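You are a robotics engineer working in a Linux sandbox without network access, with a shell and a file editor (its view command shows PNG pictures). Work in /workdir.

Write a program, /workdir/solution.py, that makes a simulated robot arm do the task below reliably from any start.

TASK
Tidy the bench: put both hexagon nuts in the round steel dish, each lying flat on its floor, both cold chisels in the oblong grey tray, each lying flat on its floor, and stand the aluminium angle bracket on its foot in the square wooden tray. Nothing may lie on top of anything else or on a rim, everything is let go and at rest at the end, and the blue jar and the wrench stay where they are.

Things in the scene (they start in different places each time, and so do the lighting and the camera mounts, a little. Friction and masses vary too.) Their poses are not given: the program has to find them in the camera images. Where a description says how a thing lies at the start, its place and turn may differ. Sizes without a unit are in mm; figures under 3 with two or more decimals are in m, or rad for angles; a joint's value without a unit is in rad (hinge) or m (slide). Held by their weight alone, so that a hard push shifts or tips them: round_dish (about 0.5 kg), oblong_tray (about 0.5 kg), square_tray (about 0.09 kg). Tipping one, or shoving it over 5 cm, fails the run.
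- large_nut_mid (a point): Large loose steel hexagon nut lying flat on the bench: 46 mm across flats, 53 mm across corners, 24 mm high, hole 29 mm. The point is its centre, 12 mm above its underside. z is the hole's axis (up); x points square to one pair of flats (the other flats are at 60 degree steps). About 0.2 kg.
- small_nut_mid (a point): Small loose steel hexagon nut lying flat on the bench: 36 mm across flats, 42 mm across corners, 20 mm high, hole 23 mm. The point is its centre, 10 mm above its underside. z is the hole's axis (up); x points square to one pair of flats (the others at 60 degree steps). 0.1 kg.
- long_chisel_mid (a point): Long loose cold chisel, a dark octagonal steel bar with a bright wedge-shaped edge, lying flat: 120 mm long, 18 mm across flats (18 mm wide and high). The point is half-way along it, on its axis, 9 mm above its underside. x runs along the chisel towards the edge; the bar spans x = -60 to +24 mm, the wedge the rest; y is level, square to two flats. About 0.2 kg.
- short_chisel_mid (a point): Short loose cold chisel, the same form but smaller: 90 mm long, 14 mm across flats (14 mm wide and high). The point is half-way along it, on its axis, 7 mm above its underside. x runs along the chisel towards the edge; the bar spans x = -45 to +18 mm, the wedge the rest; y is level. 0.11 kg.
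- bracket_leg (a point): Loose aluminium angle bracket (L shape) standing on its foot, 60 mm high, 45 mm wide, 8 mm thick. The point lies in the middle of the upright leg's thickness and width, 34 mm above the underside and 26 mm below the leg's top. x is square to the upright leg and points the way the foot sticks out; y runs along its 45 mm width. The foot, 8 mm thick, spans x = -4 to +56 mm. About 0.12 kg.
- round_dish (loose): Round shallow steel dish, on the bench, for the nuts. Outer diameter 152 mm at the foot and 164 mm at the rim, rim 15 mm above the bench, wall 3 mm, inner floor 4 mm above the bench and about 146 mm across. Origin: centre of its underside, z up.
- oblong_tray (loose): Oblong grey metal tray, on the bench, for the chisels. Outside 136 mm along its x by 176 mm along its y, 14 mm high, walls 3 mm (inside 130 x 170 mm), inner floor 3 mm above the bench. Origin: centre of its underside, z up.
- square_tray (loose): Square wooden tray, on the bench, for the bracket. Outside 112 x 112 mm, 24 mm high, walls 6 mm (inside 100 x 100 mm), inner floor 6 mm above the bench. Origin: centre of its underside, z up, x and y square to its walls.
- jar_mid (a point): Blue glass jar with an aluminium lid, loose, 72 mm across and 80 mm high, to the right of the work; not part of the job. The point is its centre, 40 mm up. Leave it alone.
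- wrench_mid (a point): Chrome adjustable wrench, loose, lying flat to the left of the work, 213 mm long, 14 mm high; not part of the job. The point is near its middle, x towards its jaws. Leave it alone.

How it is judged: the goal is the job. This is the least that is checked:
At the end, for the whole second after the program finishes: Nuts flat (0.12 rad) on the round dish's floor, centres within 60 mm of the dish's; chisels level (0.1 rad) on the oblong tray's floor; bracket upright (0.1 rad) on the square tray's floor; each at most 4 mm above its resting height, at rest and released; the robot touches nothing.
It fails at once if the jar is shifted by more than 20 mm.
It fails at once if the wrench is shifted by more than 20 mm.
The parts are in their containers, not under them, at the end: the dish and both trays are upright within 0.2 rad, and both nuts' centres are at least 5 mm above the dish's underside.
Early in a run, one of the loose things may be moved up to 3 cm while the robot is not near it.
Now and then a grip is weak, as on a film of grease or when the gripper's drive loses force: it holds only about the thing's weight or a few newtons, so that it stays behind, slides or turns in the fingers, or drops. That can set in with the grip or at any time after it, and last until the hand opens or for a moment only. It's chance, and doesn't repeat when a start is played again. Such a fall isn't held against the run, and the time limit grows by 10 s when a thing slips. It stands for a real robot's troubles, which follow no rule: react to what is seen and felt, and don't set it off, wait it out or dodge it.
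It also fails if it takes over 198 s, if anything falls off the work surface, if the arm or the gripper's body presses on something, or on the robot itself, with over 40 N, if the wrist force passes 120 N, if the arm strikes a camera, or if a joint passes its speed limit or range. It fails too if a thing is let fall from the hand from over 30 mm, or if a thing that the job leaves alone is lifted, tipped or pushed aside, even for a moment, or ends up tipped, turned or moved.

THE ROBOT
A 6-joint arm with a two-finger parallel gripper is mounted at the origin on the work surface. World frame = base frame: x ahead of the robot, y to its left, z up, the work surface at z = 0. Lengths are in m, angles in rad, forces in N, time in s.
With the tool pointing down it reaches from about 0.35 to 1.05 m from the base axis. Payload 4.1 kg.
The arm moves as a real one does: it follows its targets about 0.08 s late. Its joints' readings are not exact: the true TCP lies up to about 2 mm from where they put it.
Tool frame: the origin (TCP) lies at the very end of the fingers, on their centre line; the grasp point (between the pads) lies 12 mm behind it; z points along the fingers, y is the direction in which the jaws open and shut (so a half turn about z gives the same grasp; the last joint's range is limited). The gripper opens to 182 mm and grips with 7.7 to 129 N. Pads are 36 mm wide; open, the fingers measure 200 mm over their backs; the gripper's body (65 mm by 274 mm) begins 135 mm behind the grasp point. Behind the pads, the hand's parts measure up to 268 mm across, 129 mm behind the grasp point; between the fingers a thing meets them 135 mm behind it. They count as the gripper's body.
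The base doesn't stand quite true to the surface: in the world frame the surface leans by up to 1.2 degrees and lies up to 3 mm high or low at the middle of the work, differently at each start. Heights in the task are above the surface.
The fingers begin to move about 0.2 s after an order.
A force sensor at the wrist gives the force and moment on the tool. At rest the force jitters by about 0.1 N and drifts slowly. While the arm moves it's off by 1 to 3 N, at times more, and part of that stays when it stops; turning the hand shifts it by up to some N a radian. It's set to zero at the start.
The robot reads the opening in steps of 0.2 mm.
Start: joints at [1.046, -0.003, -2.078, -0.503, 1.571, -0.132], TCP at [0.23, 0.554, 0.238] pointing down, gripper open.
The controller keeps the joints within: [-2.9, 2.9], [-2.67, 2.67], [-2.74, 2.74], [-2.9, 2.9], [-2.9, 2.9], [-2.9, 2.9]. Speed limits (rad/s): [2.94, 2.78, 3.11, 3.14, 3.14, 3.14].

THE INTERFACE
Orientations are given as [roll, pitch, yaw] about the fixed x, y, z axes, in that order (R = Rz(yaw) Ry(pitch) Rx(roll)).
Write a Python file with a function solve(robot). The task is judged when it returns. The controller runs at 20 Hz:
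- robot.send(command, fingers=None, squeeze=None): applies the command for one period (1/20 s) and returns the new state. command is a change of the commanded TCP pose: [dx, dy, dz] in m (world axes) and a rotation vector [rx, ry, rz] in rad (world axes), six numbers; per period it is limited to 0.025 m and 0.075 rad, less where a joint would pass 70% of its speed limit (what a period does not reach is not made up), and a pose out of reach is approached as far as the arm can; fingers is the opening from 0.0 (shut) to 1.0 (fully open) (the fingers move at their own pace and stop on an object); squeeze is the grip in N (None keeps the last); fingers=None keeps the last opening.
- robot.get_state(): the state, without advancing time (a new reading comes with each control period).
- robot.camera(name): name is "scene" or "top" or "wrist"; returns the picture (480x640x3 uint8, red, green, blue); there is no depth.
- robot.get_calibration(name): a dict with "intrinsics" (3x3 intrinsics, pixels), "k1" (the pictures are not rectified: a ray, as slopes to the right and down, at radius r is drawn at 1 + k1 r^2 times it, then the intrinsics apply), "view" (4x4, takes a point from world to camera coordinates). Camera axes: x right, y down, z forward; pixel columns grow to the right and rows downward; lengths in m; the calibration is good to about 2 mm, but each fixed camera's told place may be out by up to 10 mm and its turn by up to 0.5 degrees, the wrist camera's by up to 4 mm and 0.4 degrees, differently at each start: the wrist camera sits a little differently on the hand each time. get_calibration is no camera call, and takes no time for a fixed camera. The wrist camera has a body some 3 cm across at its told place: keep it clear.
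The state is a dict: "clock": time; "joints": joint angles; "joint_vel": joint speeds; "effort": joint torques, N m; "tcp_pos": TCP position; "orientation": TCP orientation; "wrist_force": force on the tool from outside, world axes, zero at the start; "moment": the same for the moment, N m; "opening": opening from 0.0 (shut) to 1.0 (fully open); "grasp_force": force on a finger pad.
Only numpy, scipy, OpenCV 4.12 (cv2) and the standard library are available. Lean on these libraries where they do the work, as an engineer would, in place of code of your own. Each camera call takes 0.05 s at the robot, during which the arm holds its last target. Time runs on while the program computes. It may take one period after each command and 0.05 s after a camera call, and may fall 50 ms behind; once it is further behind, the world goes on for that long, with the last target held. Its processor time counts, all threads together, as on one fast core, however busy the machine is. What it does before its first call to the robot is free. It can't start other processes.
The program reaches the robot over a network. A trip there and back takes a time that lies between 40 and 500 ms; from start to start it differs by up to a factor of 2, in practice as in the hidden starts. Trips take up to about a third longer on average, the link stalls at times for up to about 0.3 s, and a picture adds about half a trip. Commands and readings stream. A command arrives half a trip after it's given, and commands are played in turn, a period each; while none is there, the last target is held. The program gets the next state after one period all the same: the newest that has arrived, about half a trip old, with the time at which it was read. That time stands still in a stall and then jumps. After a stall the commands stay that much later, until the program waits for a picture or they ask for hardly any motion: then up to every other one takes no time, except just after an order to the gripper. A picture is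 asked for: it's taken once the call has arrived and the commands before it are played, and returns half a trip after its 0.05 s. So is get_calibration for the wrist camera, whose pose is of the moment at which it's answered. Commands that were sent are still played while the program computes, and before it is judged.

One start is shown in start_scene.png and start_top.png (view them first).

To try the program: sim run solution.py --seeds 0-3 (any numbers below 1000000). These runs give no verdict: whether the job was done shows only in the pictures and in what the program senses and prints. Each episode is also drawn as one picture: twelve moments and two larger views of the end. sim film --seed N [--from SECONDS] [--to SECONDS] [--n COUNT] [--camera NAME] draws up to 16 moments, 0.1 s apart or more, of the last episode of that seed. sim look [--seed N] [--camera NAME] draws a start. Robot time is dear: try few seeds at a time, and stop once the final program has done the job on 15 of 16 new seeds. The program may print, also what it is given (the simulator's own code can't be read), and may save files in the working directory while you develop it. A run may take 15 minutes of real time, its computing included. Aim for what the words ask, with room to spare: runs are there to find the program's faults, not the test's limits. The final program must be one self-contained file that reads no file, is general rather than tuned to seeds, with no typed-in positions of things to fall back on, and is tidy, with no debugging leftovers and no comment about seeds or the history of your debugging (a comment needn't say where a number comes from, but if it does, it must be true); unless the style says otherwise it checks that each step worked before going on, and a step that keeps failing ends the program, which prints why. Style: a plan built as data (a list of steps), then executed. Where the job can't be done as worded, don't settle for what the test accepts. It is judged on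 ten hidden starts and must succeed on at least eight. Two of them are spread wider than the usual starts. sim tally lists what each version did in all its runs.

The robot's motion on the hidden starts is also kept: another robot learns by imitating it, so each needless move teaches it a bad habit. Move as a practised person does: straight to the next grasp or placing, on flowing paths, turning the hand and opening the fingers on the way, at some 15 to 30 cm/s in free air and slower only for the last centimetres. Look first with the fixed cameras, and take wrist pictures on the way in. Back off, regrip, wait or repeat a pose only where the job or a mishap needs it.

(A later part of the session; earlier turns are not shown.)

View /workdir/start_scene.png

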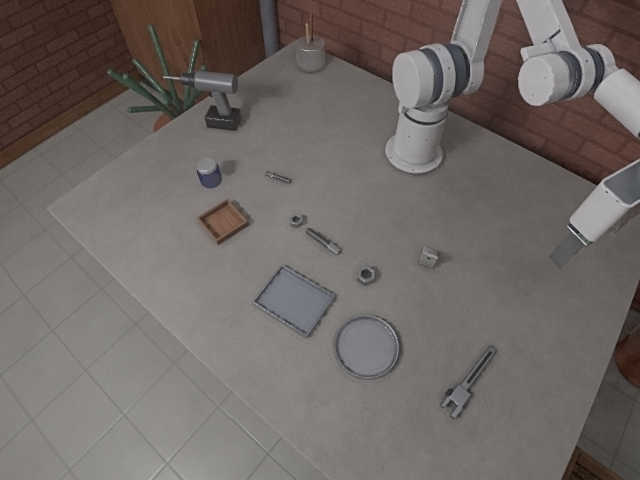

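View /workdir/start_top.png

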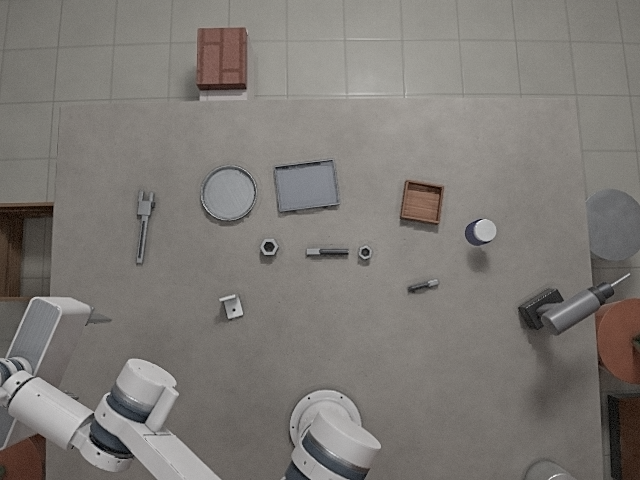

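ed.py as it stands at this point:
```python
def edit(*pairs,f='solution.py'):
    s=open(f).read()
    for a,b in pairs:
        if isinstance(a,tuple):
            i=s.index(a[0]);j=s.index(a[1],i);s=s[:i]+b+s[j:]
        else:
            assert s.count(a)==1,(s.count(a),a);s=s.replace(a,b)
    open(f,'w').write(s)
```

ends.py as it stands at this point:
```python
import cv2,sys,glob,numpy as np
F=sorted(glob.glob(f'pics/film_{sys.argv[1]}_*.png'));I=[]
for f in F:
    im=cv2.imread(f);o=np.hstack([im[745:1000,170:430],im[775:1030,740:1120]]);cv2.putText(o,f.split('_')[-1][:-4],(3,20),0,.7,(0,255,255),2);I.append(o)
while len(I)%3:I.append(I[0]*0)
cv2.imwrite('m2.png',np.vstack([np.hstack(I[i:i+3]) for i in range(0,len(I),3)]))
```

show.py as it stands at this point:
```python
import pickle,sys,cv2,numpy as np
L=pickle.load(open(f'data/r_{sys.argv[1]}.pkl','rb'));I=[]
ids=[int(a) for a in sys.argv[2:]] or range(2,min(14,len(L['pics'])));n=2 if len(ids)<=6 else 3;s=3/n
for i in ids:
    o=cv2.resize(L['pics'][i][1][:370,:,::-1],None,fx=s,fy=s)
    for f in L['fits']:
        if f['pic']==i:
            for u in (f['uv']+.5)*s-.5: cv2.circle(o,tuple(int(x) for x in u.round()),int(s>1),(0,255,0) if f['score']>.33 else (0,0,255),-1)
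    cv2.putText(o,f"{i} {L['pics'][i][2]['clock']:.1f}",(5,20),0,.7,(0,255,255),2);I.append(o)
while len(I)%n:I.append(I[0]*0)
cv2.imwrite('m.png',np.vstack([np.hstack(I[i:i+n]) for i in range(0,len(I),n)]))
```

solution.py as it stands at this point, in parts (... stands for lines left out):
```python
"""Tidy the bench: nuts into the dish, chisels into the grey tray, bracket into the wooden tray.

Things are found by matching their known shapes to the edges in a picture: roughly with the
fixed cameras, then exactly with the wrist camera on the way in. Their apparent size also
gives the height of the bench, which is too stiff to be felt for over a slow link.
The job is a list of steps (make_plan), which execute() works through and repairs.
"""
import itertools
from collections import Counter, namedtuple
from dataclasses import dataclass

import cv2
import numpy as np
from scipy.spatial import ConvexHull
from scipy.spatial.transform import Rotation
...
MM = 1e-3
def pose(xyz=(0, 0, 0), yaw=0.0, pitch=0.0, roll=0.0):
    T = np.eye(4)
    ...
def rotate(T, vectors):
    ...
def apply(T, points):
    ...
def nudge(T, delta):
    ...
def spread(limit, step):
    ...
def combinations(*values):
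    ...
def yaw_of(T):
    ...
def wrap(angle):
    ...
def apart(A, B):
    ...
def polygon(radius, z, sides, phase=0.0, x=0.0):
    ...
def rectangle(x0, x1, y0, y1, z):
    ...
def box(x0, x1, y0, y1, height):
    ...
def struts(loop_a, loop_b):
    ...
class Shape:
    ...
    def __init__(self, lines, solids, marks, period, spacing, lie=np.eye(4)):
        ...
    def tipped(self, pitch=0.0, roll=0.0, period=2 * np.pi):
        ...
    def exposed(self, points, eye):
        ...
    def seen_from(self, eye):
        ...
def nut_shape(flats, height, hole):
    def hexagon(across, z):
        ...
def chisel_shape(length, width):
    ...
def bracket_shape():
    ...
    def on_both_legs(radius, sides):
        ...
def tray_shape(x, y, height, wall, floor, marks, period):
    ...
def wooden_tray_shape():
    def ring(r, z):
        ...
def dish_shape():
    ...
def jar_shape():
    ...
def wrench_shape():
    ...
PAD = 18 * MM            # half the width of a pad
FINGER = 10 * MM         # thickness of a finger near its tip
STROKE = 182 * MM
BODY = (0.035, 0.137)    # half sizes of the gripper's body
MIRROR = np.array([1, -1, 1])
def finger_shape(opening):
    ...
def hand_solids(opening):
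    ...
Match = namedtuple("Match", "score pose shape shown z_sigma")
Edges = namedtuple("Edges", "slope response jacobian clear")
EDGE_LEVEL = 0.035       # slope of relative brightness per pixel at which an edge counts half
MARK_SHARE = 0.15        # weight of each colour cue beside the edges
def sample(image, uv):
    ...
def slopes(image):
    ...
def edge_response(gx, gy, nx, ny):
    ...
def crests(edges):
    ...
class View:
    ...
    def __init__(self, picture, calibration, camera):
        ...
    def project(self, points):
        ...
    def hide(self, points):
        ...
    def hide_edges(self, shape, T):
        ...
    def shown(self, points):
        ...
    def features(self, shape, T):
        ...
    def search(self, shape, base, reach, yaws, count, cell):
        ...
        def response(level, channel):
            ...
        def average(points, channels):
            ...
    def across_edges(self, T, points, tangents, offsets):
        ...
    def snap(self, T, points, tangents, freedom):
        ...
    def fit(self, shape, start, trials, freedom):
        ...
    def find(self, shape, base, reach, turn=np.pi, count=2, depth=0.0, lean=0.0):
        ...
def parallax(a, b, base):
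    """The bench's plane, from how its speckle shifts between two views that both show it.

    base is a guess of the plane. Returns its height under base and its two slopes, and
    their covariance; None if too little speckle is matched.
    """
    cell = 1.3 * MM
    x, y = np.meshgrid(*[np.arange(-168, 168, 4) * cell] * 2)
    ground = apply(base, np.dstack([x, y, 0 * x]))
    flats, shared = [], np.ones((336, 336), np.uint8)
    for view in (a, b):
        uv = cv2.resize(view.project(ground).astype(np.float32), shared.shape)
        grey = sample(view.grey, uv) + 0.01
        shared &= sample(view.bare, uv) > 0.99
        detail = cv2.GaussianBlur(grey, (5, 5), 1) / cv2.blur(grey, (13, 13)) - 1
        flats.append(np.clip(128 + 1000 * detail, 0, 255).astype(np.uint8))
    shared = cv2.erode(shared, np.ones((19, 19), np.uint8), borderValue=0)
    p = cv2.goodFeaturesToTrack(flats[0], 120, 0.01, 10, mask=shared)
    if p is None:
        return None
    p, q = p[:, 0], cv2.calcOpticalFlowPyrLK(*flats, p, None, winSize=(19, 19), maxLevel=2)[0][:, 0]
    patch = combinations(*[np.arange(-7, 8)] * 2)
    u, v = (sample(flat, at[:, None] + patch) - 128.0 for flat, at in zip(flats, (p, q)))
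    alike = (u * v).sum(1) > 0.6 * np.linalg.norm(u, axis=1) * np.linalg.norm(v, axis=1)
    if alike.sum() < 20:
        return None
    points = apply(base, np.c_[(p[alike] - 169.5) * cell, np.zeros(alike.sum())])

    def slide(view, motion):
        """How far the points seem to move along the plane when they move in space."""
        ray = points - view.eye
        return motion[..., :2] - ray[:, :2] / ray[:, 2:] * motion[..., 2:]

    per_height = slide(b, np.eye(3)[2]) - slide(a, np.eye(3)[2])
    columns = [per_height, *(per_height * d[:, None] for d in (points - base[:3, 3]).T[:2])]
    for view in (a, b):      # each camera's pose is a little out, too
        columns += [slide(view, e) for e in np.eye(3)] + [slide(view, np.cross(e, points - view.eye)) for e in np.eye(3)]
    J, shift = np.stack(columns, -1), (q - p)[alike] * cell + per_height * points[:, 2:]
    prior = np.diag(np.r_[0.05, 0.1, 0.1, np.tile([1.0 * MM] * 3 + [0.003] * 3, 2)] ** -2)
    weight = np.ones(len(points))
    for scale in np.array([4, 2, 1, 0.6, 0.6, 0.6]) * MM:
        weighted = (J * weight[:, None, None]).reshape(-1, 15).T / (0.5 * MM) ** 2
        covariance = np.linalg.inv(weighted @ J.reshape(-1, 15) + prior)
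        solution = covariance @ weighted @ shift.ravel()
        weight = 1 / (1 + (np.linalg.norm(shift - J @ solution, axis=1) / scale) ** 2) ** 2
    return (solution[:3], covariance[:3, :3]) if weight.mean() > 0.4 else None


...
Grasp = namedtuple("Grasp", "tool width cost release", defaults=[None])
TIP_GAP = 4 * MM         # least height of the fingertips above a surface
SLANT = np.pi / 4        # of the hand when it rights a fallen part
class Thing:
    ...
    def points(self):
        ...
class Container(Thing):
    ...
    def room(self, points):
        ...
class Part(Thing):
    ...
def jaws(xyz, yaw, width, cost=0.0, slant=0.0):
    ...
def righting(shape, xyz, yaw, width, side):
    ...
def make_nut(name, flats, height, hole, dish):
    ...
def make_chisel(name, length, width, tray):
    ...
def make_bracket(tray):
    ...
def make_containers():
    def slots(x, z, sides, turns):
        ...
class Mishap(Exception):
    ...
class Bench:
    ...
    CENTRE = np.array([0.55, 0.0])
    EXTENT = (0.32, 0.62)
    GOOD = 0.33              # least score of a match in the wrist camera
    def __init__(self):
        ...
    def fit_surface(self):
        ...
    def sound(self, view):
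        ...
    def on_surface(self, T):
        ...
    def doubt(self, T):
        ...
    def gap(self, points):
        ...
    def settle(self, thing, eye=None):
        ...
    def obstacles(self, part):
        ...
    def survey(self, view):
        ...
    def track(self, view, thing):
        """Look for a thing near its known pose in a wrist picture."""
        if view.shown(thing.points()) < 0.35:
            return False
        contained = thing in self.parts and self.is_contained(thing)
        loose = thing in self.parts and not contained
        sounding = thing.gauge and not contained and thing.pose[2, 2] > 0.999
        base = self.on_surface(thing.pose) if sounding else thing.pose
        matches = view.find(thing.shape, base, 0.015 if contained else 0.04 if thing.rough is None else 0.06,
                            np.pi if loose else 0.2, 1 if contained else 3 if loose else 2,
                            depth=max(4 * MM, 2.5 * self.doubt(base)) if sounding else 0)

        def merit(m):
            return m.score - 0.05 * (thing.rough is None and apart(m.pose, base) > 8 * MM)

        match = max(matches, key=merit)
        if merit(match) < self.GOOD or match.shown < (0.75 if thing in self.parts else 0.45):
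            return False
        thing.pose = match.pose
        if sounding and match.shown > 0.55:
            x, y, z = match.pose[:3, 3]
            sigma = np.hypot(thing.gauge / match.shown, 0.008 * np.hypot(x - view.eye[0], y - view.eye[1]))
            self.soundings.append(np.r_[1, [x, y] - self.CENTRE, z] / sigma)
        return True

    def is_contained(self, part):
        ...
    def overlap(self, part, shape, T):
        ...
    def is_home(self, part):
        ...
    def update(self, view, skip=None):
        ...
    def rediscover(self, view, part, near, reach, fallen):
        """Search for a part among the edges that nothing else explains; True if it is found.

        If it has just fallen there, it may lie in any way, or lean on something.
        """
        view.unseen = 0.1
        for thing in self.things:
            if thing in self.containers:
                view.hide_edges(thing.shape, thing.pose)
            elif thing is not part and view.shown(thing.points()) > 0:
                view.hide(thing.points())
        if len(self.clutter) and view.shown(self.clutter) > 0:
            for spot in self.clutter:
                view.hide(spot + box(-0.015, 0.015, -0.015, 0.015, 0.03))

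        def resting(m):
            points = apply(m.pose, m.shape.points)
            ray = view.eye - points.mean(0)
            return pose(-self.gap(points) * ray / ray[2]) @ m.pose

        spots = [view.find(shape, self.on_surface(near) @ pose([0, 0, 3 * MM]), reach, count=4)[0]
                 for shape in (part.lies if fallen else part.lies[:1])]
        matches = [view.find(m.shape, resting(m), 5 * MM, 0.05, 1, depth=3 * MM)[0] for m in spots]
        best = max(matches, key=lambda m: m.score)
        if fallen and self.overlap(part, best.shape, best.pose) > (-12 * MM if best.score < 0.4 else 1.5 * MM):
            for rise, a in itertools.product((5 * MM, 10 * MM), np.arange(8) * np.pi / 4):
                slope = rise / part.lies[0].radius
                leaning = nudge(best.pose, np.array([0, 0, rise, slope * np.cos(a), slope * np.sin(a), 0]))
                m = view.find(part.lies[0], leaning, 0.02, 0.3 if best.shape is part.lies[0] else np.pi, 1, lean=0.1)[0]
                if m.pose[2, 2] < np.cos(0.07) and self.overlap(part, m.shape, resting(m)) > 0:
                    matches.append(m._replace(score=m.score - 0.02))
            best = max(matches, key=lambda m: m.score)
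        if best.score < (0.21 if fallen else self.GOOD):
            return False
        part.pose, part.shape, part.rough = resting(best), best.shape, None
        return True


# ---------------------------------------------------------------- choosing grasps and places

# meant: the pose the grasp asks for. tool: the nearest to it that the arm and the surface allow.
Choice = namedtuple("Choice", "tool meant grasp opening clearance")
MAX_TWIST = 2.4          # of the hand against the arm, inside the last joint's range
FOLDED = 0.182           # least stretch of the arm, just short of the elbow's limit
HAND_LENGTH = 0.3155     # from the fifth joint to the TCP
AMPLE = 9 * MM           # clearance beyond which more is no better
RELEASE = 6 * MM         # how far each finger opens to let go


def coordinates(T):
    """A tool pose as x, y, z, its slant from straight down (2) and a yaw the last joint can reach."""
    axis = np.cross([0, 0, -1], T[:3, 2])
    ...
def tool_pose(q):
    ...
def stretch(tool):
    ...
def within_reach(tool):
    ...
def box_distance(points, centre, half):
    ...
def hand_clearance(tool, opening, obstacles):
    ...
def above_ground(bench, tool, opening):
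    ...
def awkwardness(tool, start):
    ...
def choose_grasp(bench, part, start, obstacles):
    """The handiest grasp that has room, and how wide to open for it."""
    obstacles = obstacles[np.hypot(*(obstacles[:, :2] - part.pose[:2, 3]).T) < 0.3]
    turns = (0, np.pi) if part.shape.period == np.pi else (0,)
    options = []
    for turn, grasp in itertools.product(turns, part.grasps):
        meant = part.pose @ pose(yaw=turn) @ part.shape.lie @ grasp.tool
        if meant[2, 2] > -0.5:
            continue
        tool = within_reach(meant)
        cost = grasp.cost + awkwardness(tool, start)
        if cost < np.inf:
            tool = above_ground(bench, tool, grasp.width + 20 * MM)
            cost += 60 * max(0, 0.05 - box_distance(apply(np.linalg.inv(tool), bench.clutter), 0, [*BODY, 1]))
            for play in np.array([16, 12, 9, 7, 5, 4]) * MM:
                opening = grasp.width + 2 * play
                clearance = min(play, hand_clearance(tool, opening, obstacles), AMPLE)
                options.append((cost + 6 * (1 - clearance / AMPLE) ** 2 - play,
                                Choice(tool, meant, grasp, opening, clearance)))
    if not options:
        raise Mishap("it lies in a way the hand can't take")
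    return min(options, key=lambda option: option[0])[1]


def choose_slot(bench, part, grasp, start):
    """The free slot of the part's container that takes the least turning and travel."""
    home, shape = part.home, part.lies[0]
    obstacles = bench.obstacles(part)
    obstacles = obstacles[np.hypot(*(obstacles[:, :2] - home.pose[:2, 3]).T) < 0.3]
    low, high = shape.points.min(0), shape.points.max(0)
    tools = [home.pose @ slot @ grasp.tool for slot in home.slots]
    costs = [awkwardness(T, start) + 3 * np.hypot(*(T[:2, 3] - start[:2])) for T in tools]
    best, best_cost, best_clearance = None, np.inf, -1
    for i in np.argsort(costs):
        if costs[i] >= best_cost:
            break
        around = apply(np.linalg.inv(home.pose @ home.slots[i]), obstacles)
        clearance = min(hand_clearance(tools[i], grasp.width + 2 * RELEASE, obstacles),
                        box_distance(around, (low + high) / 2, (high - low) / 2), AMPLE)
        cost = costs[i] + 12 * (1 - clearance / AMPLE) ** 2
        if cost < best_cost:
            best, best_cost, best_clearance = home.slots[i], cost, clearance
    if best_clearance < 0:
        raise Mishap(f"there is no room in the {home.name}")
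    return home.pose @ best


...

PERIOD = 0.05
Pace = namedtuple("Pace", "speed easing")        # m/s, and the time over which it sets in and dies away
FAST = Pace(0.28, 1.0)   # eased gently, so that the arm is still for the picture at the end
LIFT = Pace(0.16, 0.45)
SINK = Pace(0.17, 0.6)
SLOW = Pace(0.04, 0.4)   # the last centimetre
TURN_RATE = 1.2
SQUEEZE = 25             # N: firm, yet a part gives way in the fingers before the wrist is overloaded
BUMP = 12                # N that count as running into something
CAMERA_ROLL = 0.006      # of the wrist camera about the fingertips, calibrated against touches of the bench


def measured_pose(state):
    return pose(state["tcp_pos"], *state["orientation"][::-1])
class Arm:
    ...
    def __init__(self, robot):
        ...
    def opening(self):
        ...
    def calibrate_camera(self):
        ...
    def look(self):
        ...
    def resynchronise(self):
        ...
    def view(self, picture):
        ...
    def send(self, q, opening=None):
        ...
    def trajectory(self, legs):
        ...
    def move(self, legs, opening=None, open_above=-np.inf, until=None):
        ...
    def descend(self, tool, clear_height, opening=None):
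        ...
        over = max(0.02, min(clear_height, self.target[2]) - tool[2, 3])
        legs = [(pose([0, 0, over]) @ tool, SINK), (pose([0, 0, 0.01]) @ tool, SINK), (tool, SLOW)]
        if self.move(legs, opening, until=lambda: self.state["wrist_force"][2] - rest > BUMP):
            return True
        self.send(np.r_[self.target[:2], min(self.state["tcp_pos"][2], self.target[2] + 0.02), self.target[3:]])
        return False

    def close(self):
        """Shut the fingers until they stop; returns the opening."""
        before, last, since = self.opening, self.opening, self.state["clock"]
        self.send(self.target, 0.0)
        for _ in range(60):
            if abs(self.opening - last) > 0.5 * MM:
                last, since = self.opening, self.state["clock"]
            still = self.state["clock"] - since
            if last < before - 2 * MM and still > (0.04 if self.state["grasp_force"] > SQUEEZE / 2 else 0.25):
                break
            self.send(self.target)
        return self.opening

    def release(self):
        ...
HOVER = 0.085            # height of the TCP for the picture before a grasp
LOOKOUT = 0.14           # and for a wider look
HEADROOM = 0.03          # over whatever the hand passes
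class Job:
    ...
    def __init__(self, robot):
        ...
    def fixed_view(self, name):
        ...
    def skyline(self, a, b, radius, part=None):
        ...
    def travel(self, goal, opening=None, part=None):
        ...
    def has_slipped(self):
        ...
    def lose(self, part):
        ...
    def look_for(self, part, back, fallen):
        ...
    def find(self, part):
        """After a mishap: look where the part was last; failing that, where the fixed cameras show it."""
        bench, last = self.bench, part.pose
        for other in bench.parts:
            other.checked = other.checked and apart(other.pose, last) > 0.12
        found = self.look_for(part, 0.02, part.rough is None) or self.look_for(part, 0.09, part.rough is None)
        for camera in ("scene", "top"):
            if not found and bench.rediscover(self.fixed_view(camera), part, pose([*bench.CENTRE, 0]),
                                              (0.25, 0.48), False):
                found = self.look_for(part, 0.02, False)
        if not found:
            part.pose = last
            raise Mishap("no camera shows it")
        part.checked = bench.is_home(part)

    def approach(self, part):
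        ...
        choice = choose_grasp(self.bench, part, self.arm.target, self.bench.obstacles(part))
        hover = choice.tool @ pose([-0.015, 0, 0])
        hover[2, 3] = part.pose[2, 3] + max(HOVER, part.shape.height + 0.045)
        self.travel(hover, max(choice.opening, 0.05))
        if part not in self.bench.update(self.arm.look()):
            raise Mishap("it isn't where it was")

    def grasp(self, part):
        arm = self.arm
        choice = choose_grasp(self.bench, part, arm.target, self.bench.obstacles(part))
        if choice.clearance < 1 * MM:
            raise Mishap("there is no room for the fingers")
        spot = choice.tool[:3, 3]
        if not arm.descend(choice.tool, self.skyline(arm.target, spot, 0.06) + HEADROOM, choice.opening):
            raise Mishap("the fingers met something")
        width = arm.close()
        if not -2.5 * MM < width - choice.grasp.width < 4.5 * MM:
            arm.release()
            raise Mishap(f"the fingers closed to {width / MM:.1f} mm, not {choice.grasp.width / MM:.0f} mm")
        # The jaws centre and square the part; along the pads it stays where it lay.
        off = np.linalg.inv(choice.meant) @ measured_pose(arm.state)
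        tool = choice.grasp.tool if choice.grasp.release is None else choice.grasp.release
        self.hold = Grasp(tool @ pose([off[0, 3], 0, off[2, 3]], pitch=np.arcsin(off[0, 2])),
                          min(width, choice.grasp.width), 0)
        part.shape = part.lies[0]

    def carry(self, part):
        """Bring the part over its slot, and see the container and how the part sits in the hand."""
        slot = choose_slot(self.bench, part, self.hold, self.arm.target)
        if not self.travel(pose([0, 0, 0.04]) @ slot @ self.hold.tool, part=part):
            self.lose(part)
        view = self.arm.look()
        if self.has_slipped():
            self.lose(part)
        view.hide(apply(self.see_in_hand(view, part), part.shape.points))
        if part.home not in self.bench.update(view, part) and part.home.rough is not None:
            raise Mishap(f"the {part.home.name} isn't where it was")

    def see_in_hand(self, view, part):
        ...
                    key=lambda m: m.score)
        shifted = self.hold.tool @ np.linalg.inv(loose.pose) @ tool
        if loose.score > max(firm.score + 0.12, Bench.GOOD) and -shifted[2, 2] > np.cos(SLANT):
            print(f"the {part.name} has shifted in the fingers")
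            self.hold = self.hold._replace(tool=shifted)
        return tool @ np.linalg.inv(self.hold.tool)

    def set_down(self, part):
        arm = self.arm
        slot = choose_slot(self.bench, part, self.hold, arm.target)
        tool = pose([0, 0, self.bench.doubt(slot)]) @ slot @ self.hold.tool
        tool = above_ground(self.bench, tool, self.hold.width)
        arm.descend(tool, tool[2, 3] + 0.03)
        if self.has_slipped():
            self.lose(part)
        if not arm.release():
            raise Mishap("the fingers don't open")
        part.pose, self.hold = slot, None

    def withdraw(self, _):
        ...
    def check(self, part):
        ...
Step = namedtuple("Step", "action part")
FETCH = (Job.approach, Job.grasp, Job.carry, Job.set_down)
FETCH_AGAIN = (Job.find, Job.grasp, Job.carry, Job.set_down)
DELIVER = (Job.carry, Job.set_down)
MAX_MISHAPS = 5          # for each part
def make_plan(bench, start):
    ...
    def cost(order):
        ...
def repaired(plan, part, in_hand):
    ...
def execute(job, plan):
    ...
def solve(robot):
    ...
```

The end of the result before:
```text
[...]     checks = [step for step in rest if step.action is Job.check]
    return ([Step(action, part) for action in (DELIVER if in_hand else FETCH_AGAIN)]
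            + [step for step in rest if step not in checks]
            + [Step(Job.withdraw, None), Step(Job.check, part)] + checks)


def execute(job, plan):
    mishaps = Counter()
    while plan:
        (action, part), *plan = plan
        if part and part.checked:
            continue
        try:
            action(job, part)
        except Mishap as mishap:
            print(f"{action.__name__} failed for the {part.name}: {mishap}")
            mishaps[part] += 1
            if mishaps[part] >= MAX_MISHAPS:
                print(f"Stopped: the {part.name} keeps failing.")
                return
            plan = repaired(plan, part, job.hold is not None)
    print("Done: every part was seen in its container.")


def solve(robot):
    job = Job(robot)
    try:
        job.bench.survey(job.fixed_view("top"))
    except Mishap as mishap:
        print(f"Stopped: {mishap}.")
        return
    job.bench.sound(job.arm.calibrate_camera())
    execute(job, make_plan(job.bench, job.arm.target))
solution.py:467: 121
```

```bash
cd /workdir; python3 - <<'E'
from ed import edit
edit(("Their apparent size also\ngives the height of the bench, which is too stiff to be felt for over a slow link.","Their apparent size and the\nparallax of the bench's speckle give its height: it is too stiff to be felt for over a slow link."),
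("roughly with the\nfixed cameras, then","roughly with the\ntop camera, then"),
("        columns += [slide(view, e) for e in np.eye(3)] + [slide","        columns += [slide(view, e) for e in np.eye(3)]\n        columns += [slide"),
('''    def close(self):
        """Shut the fingers until they stop; returns the opening."""
        before, last, since = self.opening, self.opening, self.state["clock"]''','''    def close(self, before):
        """Shut the fingers from an opening until they stop; returns where they do."""
        last, since = self.opening, self.state["clock"]'''),
("arm.close()","arm.close(choice.opening)"),
('''                clearance = min(play, hand_clearance(tool, opening, obstacles), AMPLE)
                options.append((cost + 6 * (1 - clearance / AMPLE) ** 2 - play,''','''                outside = hand_clearance(tool, opening, obstacles)
                clearance = min(play, outside, AMPLE)
                options.append((cost + 6 * (1 - clearance / AMPLE) ** 2 - 20 * min(outside, 0.025) - play,'''),
("# clearance beyond which more is no better","# clearance that covers the errors of sight and motion"),
('''        if merit(match) < self.GOOD or match.shown < (0.75 if thing in self.parts else 0.45):
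            return False
''','''        if thing in self.containers:
            sure = match.score > 0.29 and match.shown > 0.5 or match.score > 0.43 and match.shown > 0.35
        else:
            sure = merit(match) > self.GOOD and match.shown > (0.75 if thing in self.parts else 0.45)
        if not sure:
            return False
'''),
("        if view.shown(thing.points()) < 0.35:","        if view.shown(thing.points()) < 0.3:"),
('''takes the least turning and travel."""''','''takes the least turning and travel, if there is one."""'''),
('''    if best_clearance < 0:
        raise Mishap(f"there is no room in the {home.name}")
    return home.pose @ best
''','''    return home.pose @ best if best_clearance > 2 * MM else None
'''),
('''        part.checked = bench.is_home(part)
''','''        waiting = [p for p in bench.parts if p is not part and p.home is part.home and not bench.is_home(p)]
        part.checked = bench.is_home(part) and all(
            choose_slot(bench, p, p.grasps[0], self.arm.target) is not None for p in waiting)
'''),
("        slot = choose_slot(self.bench, part, self.hold, self.arm.target)\n","        slot = self.slot_for(part)\n"),
("        slot = choose_slot(self.bench, part, self.hold, arm.target)\n","        slot = self.slot_for(part)\n"),
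('''    def carry(self''','''    def slot_for(self, part):
        slot = choose_slot(self.bench, part, self.hold, self.arm.target)
        if slot is None:
            raise Mishap(f"there is no room in the {part.home.name}")
        return slot

    def carry(self'''),
("# N: firm, yet a part gives way in the fingers before the wrist is overloaded","# N"),
("TURN_RATE = 1.2\n","TURN_RATE = 1.2          # rad/s\n"),
("    def grasp(self, part):\n",'    def grasp(self, part):\n        """Sink onto the part and grip it; the opening must then match its width."""\n'),
("    def set_down(self, part):\n",'    def set_down(self, part):\n        """Lower the part to the floor, or until it is felt to touch, and let go."""\n'),
)
E
sim run solution.py --seeds 100-115 | sed 's/(forces smoothed.*limit)//' | grep -v printed
```

```text
seed 100: ran (51.93 s, 3.02 s of it while the program computed)
  peaks : {'wrist_N': 15.81, 'joint_speed': 0.46}
    Done: every part was seen in its container.
seed 101: ran (52.4 s, 3.13 s of it while the program computed)
  peaks : {'wrist_N': 17.53, 'joint_speed': 0.44}
    Done: every part was seen in its container.
seed 102: ran (53.07 s, 2.84 s of it while the program computed)
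  peaks : {'wrist_N': 11.98, 'joint_speed': 0.28}
    Done: every part was seen in its container.
seed 103: ran (51.92 s, 3.13 s of it while the program computed)
  peaks : {'wrist_N': 13.18, 'joint_speed': 0.45}
    Done: every part was seen in its container.
seed 104: ran (54.5 s, 2.85 s of it while the program computed)
  peaks : {'wrist_N': 13.41, 'joint_speed': 0.34}
    Done: every part was seen in its container.
seed 105: ran (51.17 s, 2.63 s of it while the program computed)
  peaks : {'wrist_N': 11.27, 'joint_speed': 0.28}
    Done: every part was seen in its container.
seed 106: ran (59.77 s, 3.0 s of it while the program computed)
  peaks : {'wrist_N': 11.43, 'joint_speed': 0.32}
    carry failed for the small nut: it slipped out of the fingers
    Done: every part was seen in its container.
seed 107: ran (20.53 s, 2.03 s of it while the program computed)
  peaks : {'wrist_N': 11.61, 'joint_speed': 0.16}
    carry failed for the large nut: the round dish isn't where it was
    carry failed for the large nut: the round dish isn't where it was
    carry failed for the large nut: the round dish isn't where it was
    carry failed for the large nut: the round dish isn't where it was
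    carry failed for the large nut: the round dish isn't where it was
    Stopped: the large nut keeps failing.
seed 108: ran (52.65 s, 2.96 s of it while the program computed)
  peaks : {'wrist_N': 10.95, 'joint_speed': 0.39}
    Done: every part was seen in its container.
seed 109: ran (53.4 s, 3.06 s of it while the program computed)
  peaks : {'wrist_N': 3.89, 'joint_speed': 0.47}
    the long chisel has shifted in the fingers
    Done: every part was seen in its container.
seed 110: ran (55.78 s, 2.55 s of it while the program computed)
  peaks : {'wrist_N': 14.81, 'joint_speed': 0.43}
    Done: every part was seen in its container.
seed 111: ran (51.53 s, 2.69 s of it while the program computed)
  peaks : {'wrist_N': 10.47, 'joint_speed': 0.38}
    the long chisel has shifted in the fingers
    Done: every part was seen in its container.
seed 112: ran (55.37 s, 2.67 s of it while the program computed)
  peaks : {'wrist_N': 11.59, 'joint_speed': 0.42}
    Done: every part was seen in its container.
seed 113: ran (54.93 s, 2.73 s of it while the program computed)
  peaks : {'wrist_N': 19.68, 'joint_speed': 0.35}
    Done: every part was seen in its container.
seed 114: ran (57.19 s, 2.6 s of it while the program computed)
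  peaks : {'wrist_N': 11.16, 'joint_speed': 0.3}
    Done: every part was seen in its container.
seed 115: ran (50.93 s, 2.61 s of it while the program computed)
  peaks : {'wrist_N': 8.71, 'joint_speed': 0.4}
    Done: every part was seen in its container.
seed 100 drawn, picture: /workdir/pics/film_78_100.png
seed 101 drawn, picture: /workdir/pics/film_78_101.png
seed 102 drawn, picture: /workdir/pics/film_78_102.png
seed 103 drawn, picture: /workdir/pics/film_78_103.png
seed 104 drawn, picture: /workdir/pics/film_78_104.png
seed 105 drawn, picture: /workdir/pics/film_78_105.png
seed 106 drawn, picture: /workdir/pics/film_78_106.png
seed 107 drawn, picture: /workdir/pics/film_78_107.png
seed 108 drawn, picture: /workdir/pics/film_78_108.png
seed 109 drawn, picture: /workdir/pics/film_78_109.png
seed 110 drawn, picture: /workdir/pics/film_78_110.png
seed 111 drawn, picture: /workdir/pics/film_78_111.png
seed 112 drawn, picture: /workdir/pics/film_78_112.png
seed 113 drawn, picture: /workdir/pics/film_78_113.png
seed 114 drawn, picture: /workdir/pics/film_78_114.png
seed 115 drawn, picture: /workdir/pics/film_78_115.png
16 run
```

```bash
cd /workdir; python3 ends.py 78; cp m2.png ends78.png; cat solution.py hook.py > dev.py; echo VERBOSE=1 >> dev.py; sim run dev.py --seeds 107,109 | cut -c1-220 | tee o.txt; K=($(grep key o.txt | awk '{print $2}')); python3 show.py ${K[1]}; cp m.png m2.png; python3 show.py ${K[0]} 0 2 3 4
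```

View /workdir/m.png

View /workdir/m2.png

```text
seed 107: ran (20.55 s, 2.12 s of it while the program computed)
  peaks (forces smoothed over 0.04 s; joint_speed as a share of its limit): {'wrist_N': 8.72, 'joint_speed': 0.16}
  printed:
    carry failed for the large nut: the round dish isn't where it was
    carry failed for the large nut: the round dish isn't where it was
    carry failed for the large nut: the round dish isn't where it was
    carry failed for the large nut: the round dish isn't where it was
    carry failed for the large nut: the round dish isn't where it was
    Stopped: the large nut keeps failing.
    key 1292851
      2.5 approach large nut     F   3 op 78.0 gf 0 err [0.3 0.2 1.1] pl [-0.9 -5.4 -3.8] sqt:0.59/1.0/15 wrw:0.45/1.0/23 lan:0.58/1.0/16
      5.5 grasp    large nut     F   4 op 45.8 gf 25 err [0.8 0.9 1.3] 
      7.8 carry    large nut     F  10 op 45.8 gf 25 err [-0.   0.4  0.9] pl [-0.3 -5.3 -5.4] rod:0.41/0.4/25 obt:0.51/0.9/8 brb:0.51/0.5/5
     11.7 carry    large nut     F   3 op 45.8 gf 25 err [ 2.1 -0.2  2.1] pl [-0.3 -5.3 -5.5] rod:0.37/0.4/25 obt:0.51/0.9/1 brb:0.39/0.4/6
     13.6 carry    large nut     F   2 op 45.8 gf 25 err [ 0.2 -0.   0.7] pl [-0.3 -5.6 -5.6] rod:0.34/0.4/22 obt:0.51/0.8/0 brb:0.43/0.5/6
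     15.3 carry    large nut     F   2 op 45.8 gf 25 err [ 0.2 -0.   0.7] pl [-0.2 -6.1 -5.7] rod:0.34/0.4/22 obt:0.51/0.8/0 brb:0.43/0.5/6
     17.1 carry    large nut     F   3 op 45.8 gf 25 err [ 0.2 -0.   0.7] pl [-0.2 -6.4 -5.8] rod:0.35/0.4/22 obt:0.51/0.8/0 brb:0.43/0.5/6
seed 109: ran (58.69 s, 3.48 s of it while the program computed)
  peaks (forces smoothed over 0.04 s; joint_speed as a share of its limit): {'wrist_N': 10.61, 'joint_speed': 0.47}
  printed:
    carry failed for the short chisel: it slipped out of the fingers
    Done: every part was seen in its container.
    key 1261873
      2.4 approach large nut     F   2 op 78.0 gf 0 err [0.1 0.3 1. ] pl [  2.6  10.  -15.6] obt:0.62/0.7/3 sqt:0.55/0.8/11 wrw:0.43/0.9/23 lan:0.63/1.0/14 smn:0.63/1.0/14
      5.8 grasp    large nut     F   3 op 45.8 gf 25 err [0.8 0.6 1.1] 
      8.0 carry    large nut     F   4 op 45.8 gf 25 err [0.2 0.6 1. ] pl [  2.5   9.8 -15.5] rod:0.39/0.7/4 sqt:0.58/1.0/1
     11.1 set_down large nut     F   3 op 52.2 gf 0 err [0.1 0.1 0.4] 
     12.8 approach bracket       F   3 op 50.0 gf 0 err [1.2 0.  1.2] pl [  2.7   9.6 -15.8] rod:0.48/0.5/2 sqt:0.47/0.4/3 lan:0.49/0.9/2 smn:0.51/1.0/4 brb:0.53/1.0/3 loc:0.58/0.9/2 shc:0.45/1.0/27
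     15.2 grasp    bracket       F   1 op 8.0 gf 25 err [0.4 0.4 1. ] 
     17.4 carry    bracket       F   3 op 8.0 gf 25 err [-0.1  0.4  0.8] pl [  2.7   8.3 -16.9] rod:0.42/0.8/2 obt:0.52/0.7/3 sqt:0.45/0.7/1 lan:0.48/0.9/2
     20.1 set_down bracket       F   3 op 13.3 gf 0 err [0.3 0.8 0.5] 
     21.8 approach short chisel  F   3 op 50.0 gf 0 err [0.4 0.3 1.1] pl [  2.7   8.6 -17.1] rod:0.47/0.6/3 sqt:0.59/1.0/3 lan:0.49/0.9/3 brb:0.49/1.0/2 loc:0.37/0.5/2 shc:0.61/1.0/1
     24.3 grasp    short chisel  F   2 op 13.6 gf 25 err [0.3 0.3 1. ] 
     26.6 carry    short chisel  F   3 op 0.5 gf 0 err [-29.3 -49.7 -19.3] 
     27.4 find     short chisel  F   2 op 79.9 gf 0 err [1.4 0.3 1.4] pl [  2.7   7.6 -17.8] rod:0.53/0.6/3 sqt:0.57/1.0/2 lan:0.52/1.0/2 brb:0.52/1.0/2 smn:0.47/0.6/2 loc:0.32/0.4/2 shc:0.56/1.0/8 shc:0.63/1.0/1
     29.3 grasp    short chisel  F   4 op 13.6 gf 25 err [0.4 0.2 1.2] 
     31.8 carry    short chisel  F  11 op 13.6 gf 25 err [-0.1 -0.3  0.7] pl [  2.6   8.4 -18.4] obt:0.50/0.7/6 sqt:0.45/0.5/4 brb:0.39/0.4/3 smn:0.63/1.0/2
     34.5 set_down short chisel  F   2 op 20.0 gf 0 err [0.3 0.4 0.7] 
     36.2 approach small nut     F   2 op 68.1 gf 0 err [0.4 0.8 0.9] pl [  2.8   8.3 -18.9] obt:0.67/0.9/6 sqt:0.49/0.7/2 brb:0.35/0.9/2 shc:0.43/1.0/2 smn:0.62/1.0/2
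     38.5 grasp    small nut     F   2 op 35.7 gf 25 err [0.2 0.2 0.9] 
     40.6 carry    small nut     F   4 op 35.7 gf 25 err [0.  0.4 1. ] pl [  2.7   9.4 -19.3] rod:0.33/0.6/2
     43.4 set_down small nut     F   3 op 38.6 gf 0 err [-0.2 -1.8  0.9] 
     45.0 approach long chisel   F   3 op 50.0 gf 0 err [0.5 0.6 0.5] pl [  2.9   8.8 -20.3] rod:0.48/0.8/2 lan:0.53/1.0/1 smn:0.53/1.0/3 loc:0.60/1.0/1
     47.5 grasp    long chisel   F   2 op 17.7 gf 25 err [-0.4  0.3  0.8] 
     49.6 carry    long chisel   F   9 op 17.7 gf 25 err [0.1 0.1 0.9] pl [  2.8   9.2 -20.5] obt:0.56/0.8/1 sqt:0.42/0.5/4 brb:0.47/0.4/2 shc:0.57/1.0/1
     53.4 set_down long chisel   F   5 op 19.5 gf 0 err [0.5 0.6 0.8] 
     55.3 withdraw               F   2 op 29.7 gf 0 err [-0.5 -0.1  0.8] pl [  2.7   9.3 -20.6] obt:0.59/0.8/1 sqt:0.44/0.6/5 brb:0.48/0.4/2 loc:0.73/1.0/2 shc:0.59/0.8/1
seed 107 drawn, picture: /workdir/pics/film_80_107.png
seed 109 drawn, picture: /workdir/pics/film_80_109.png
2 run
```

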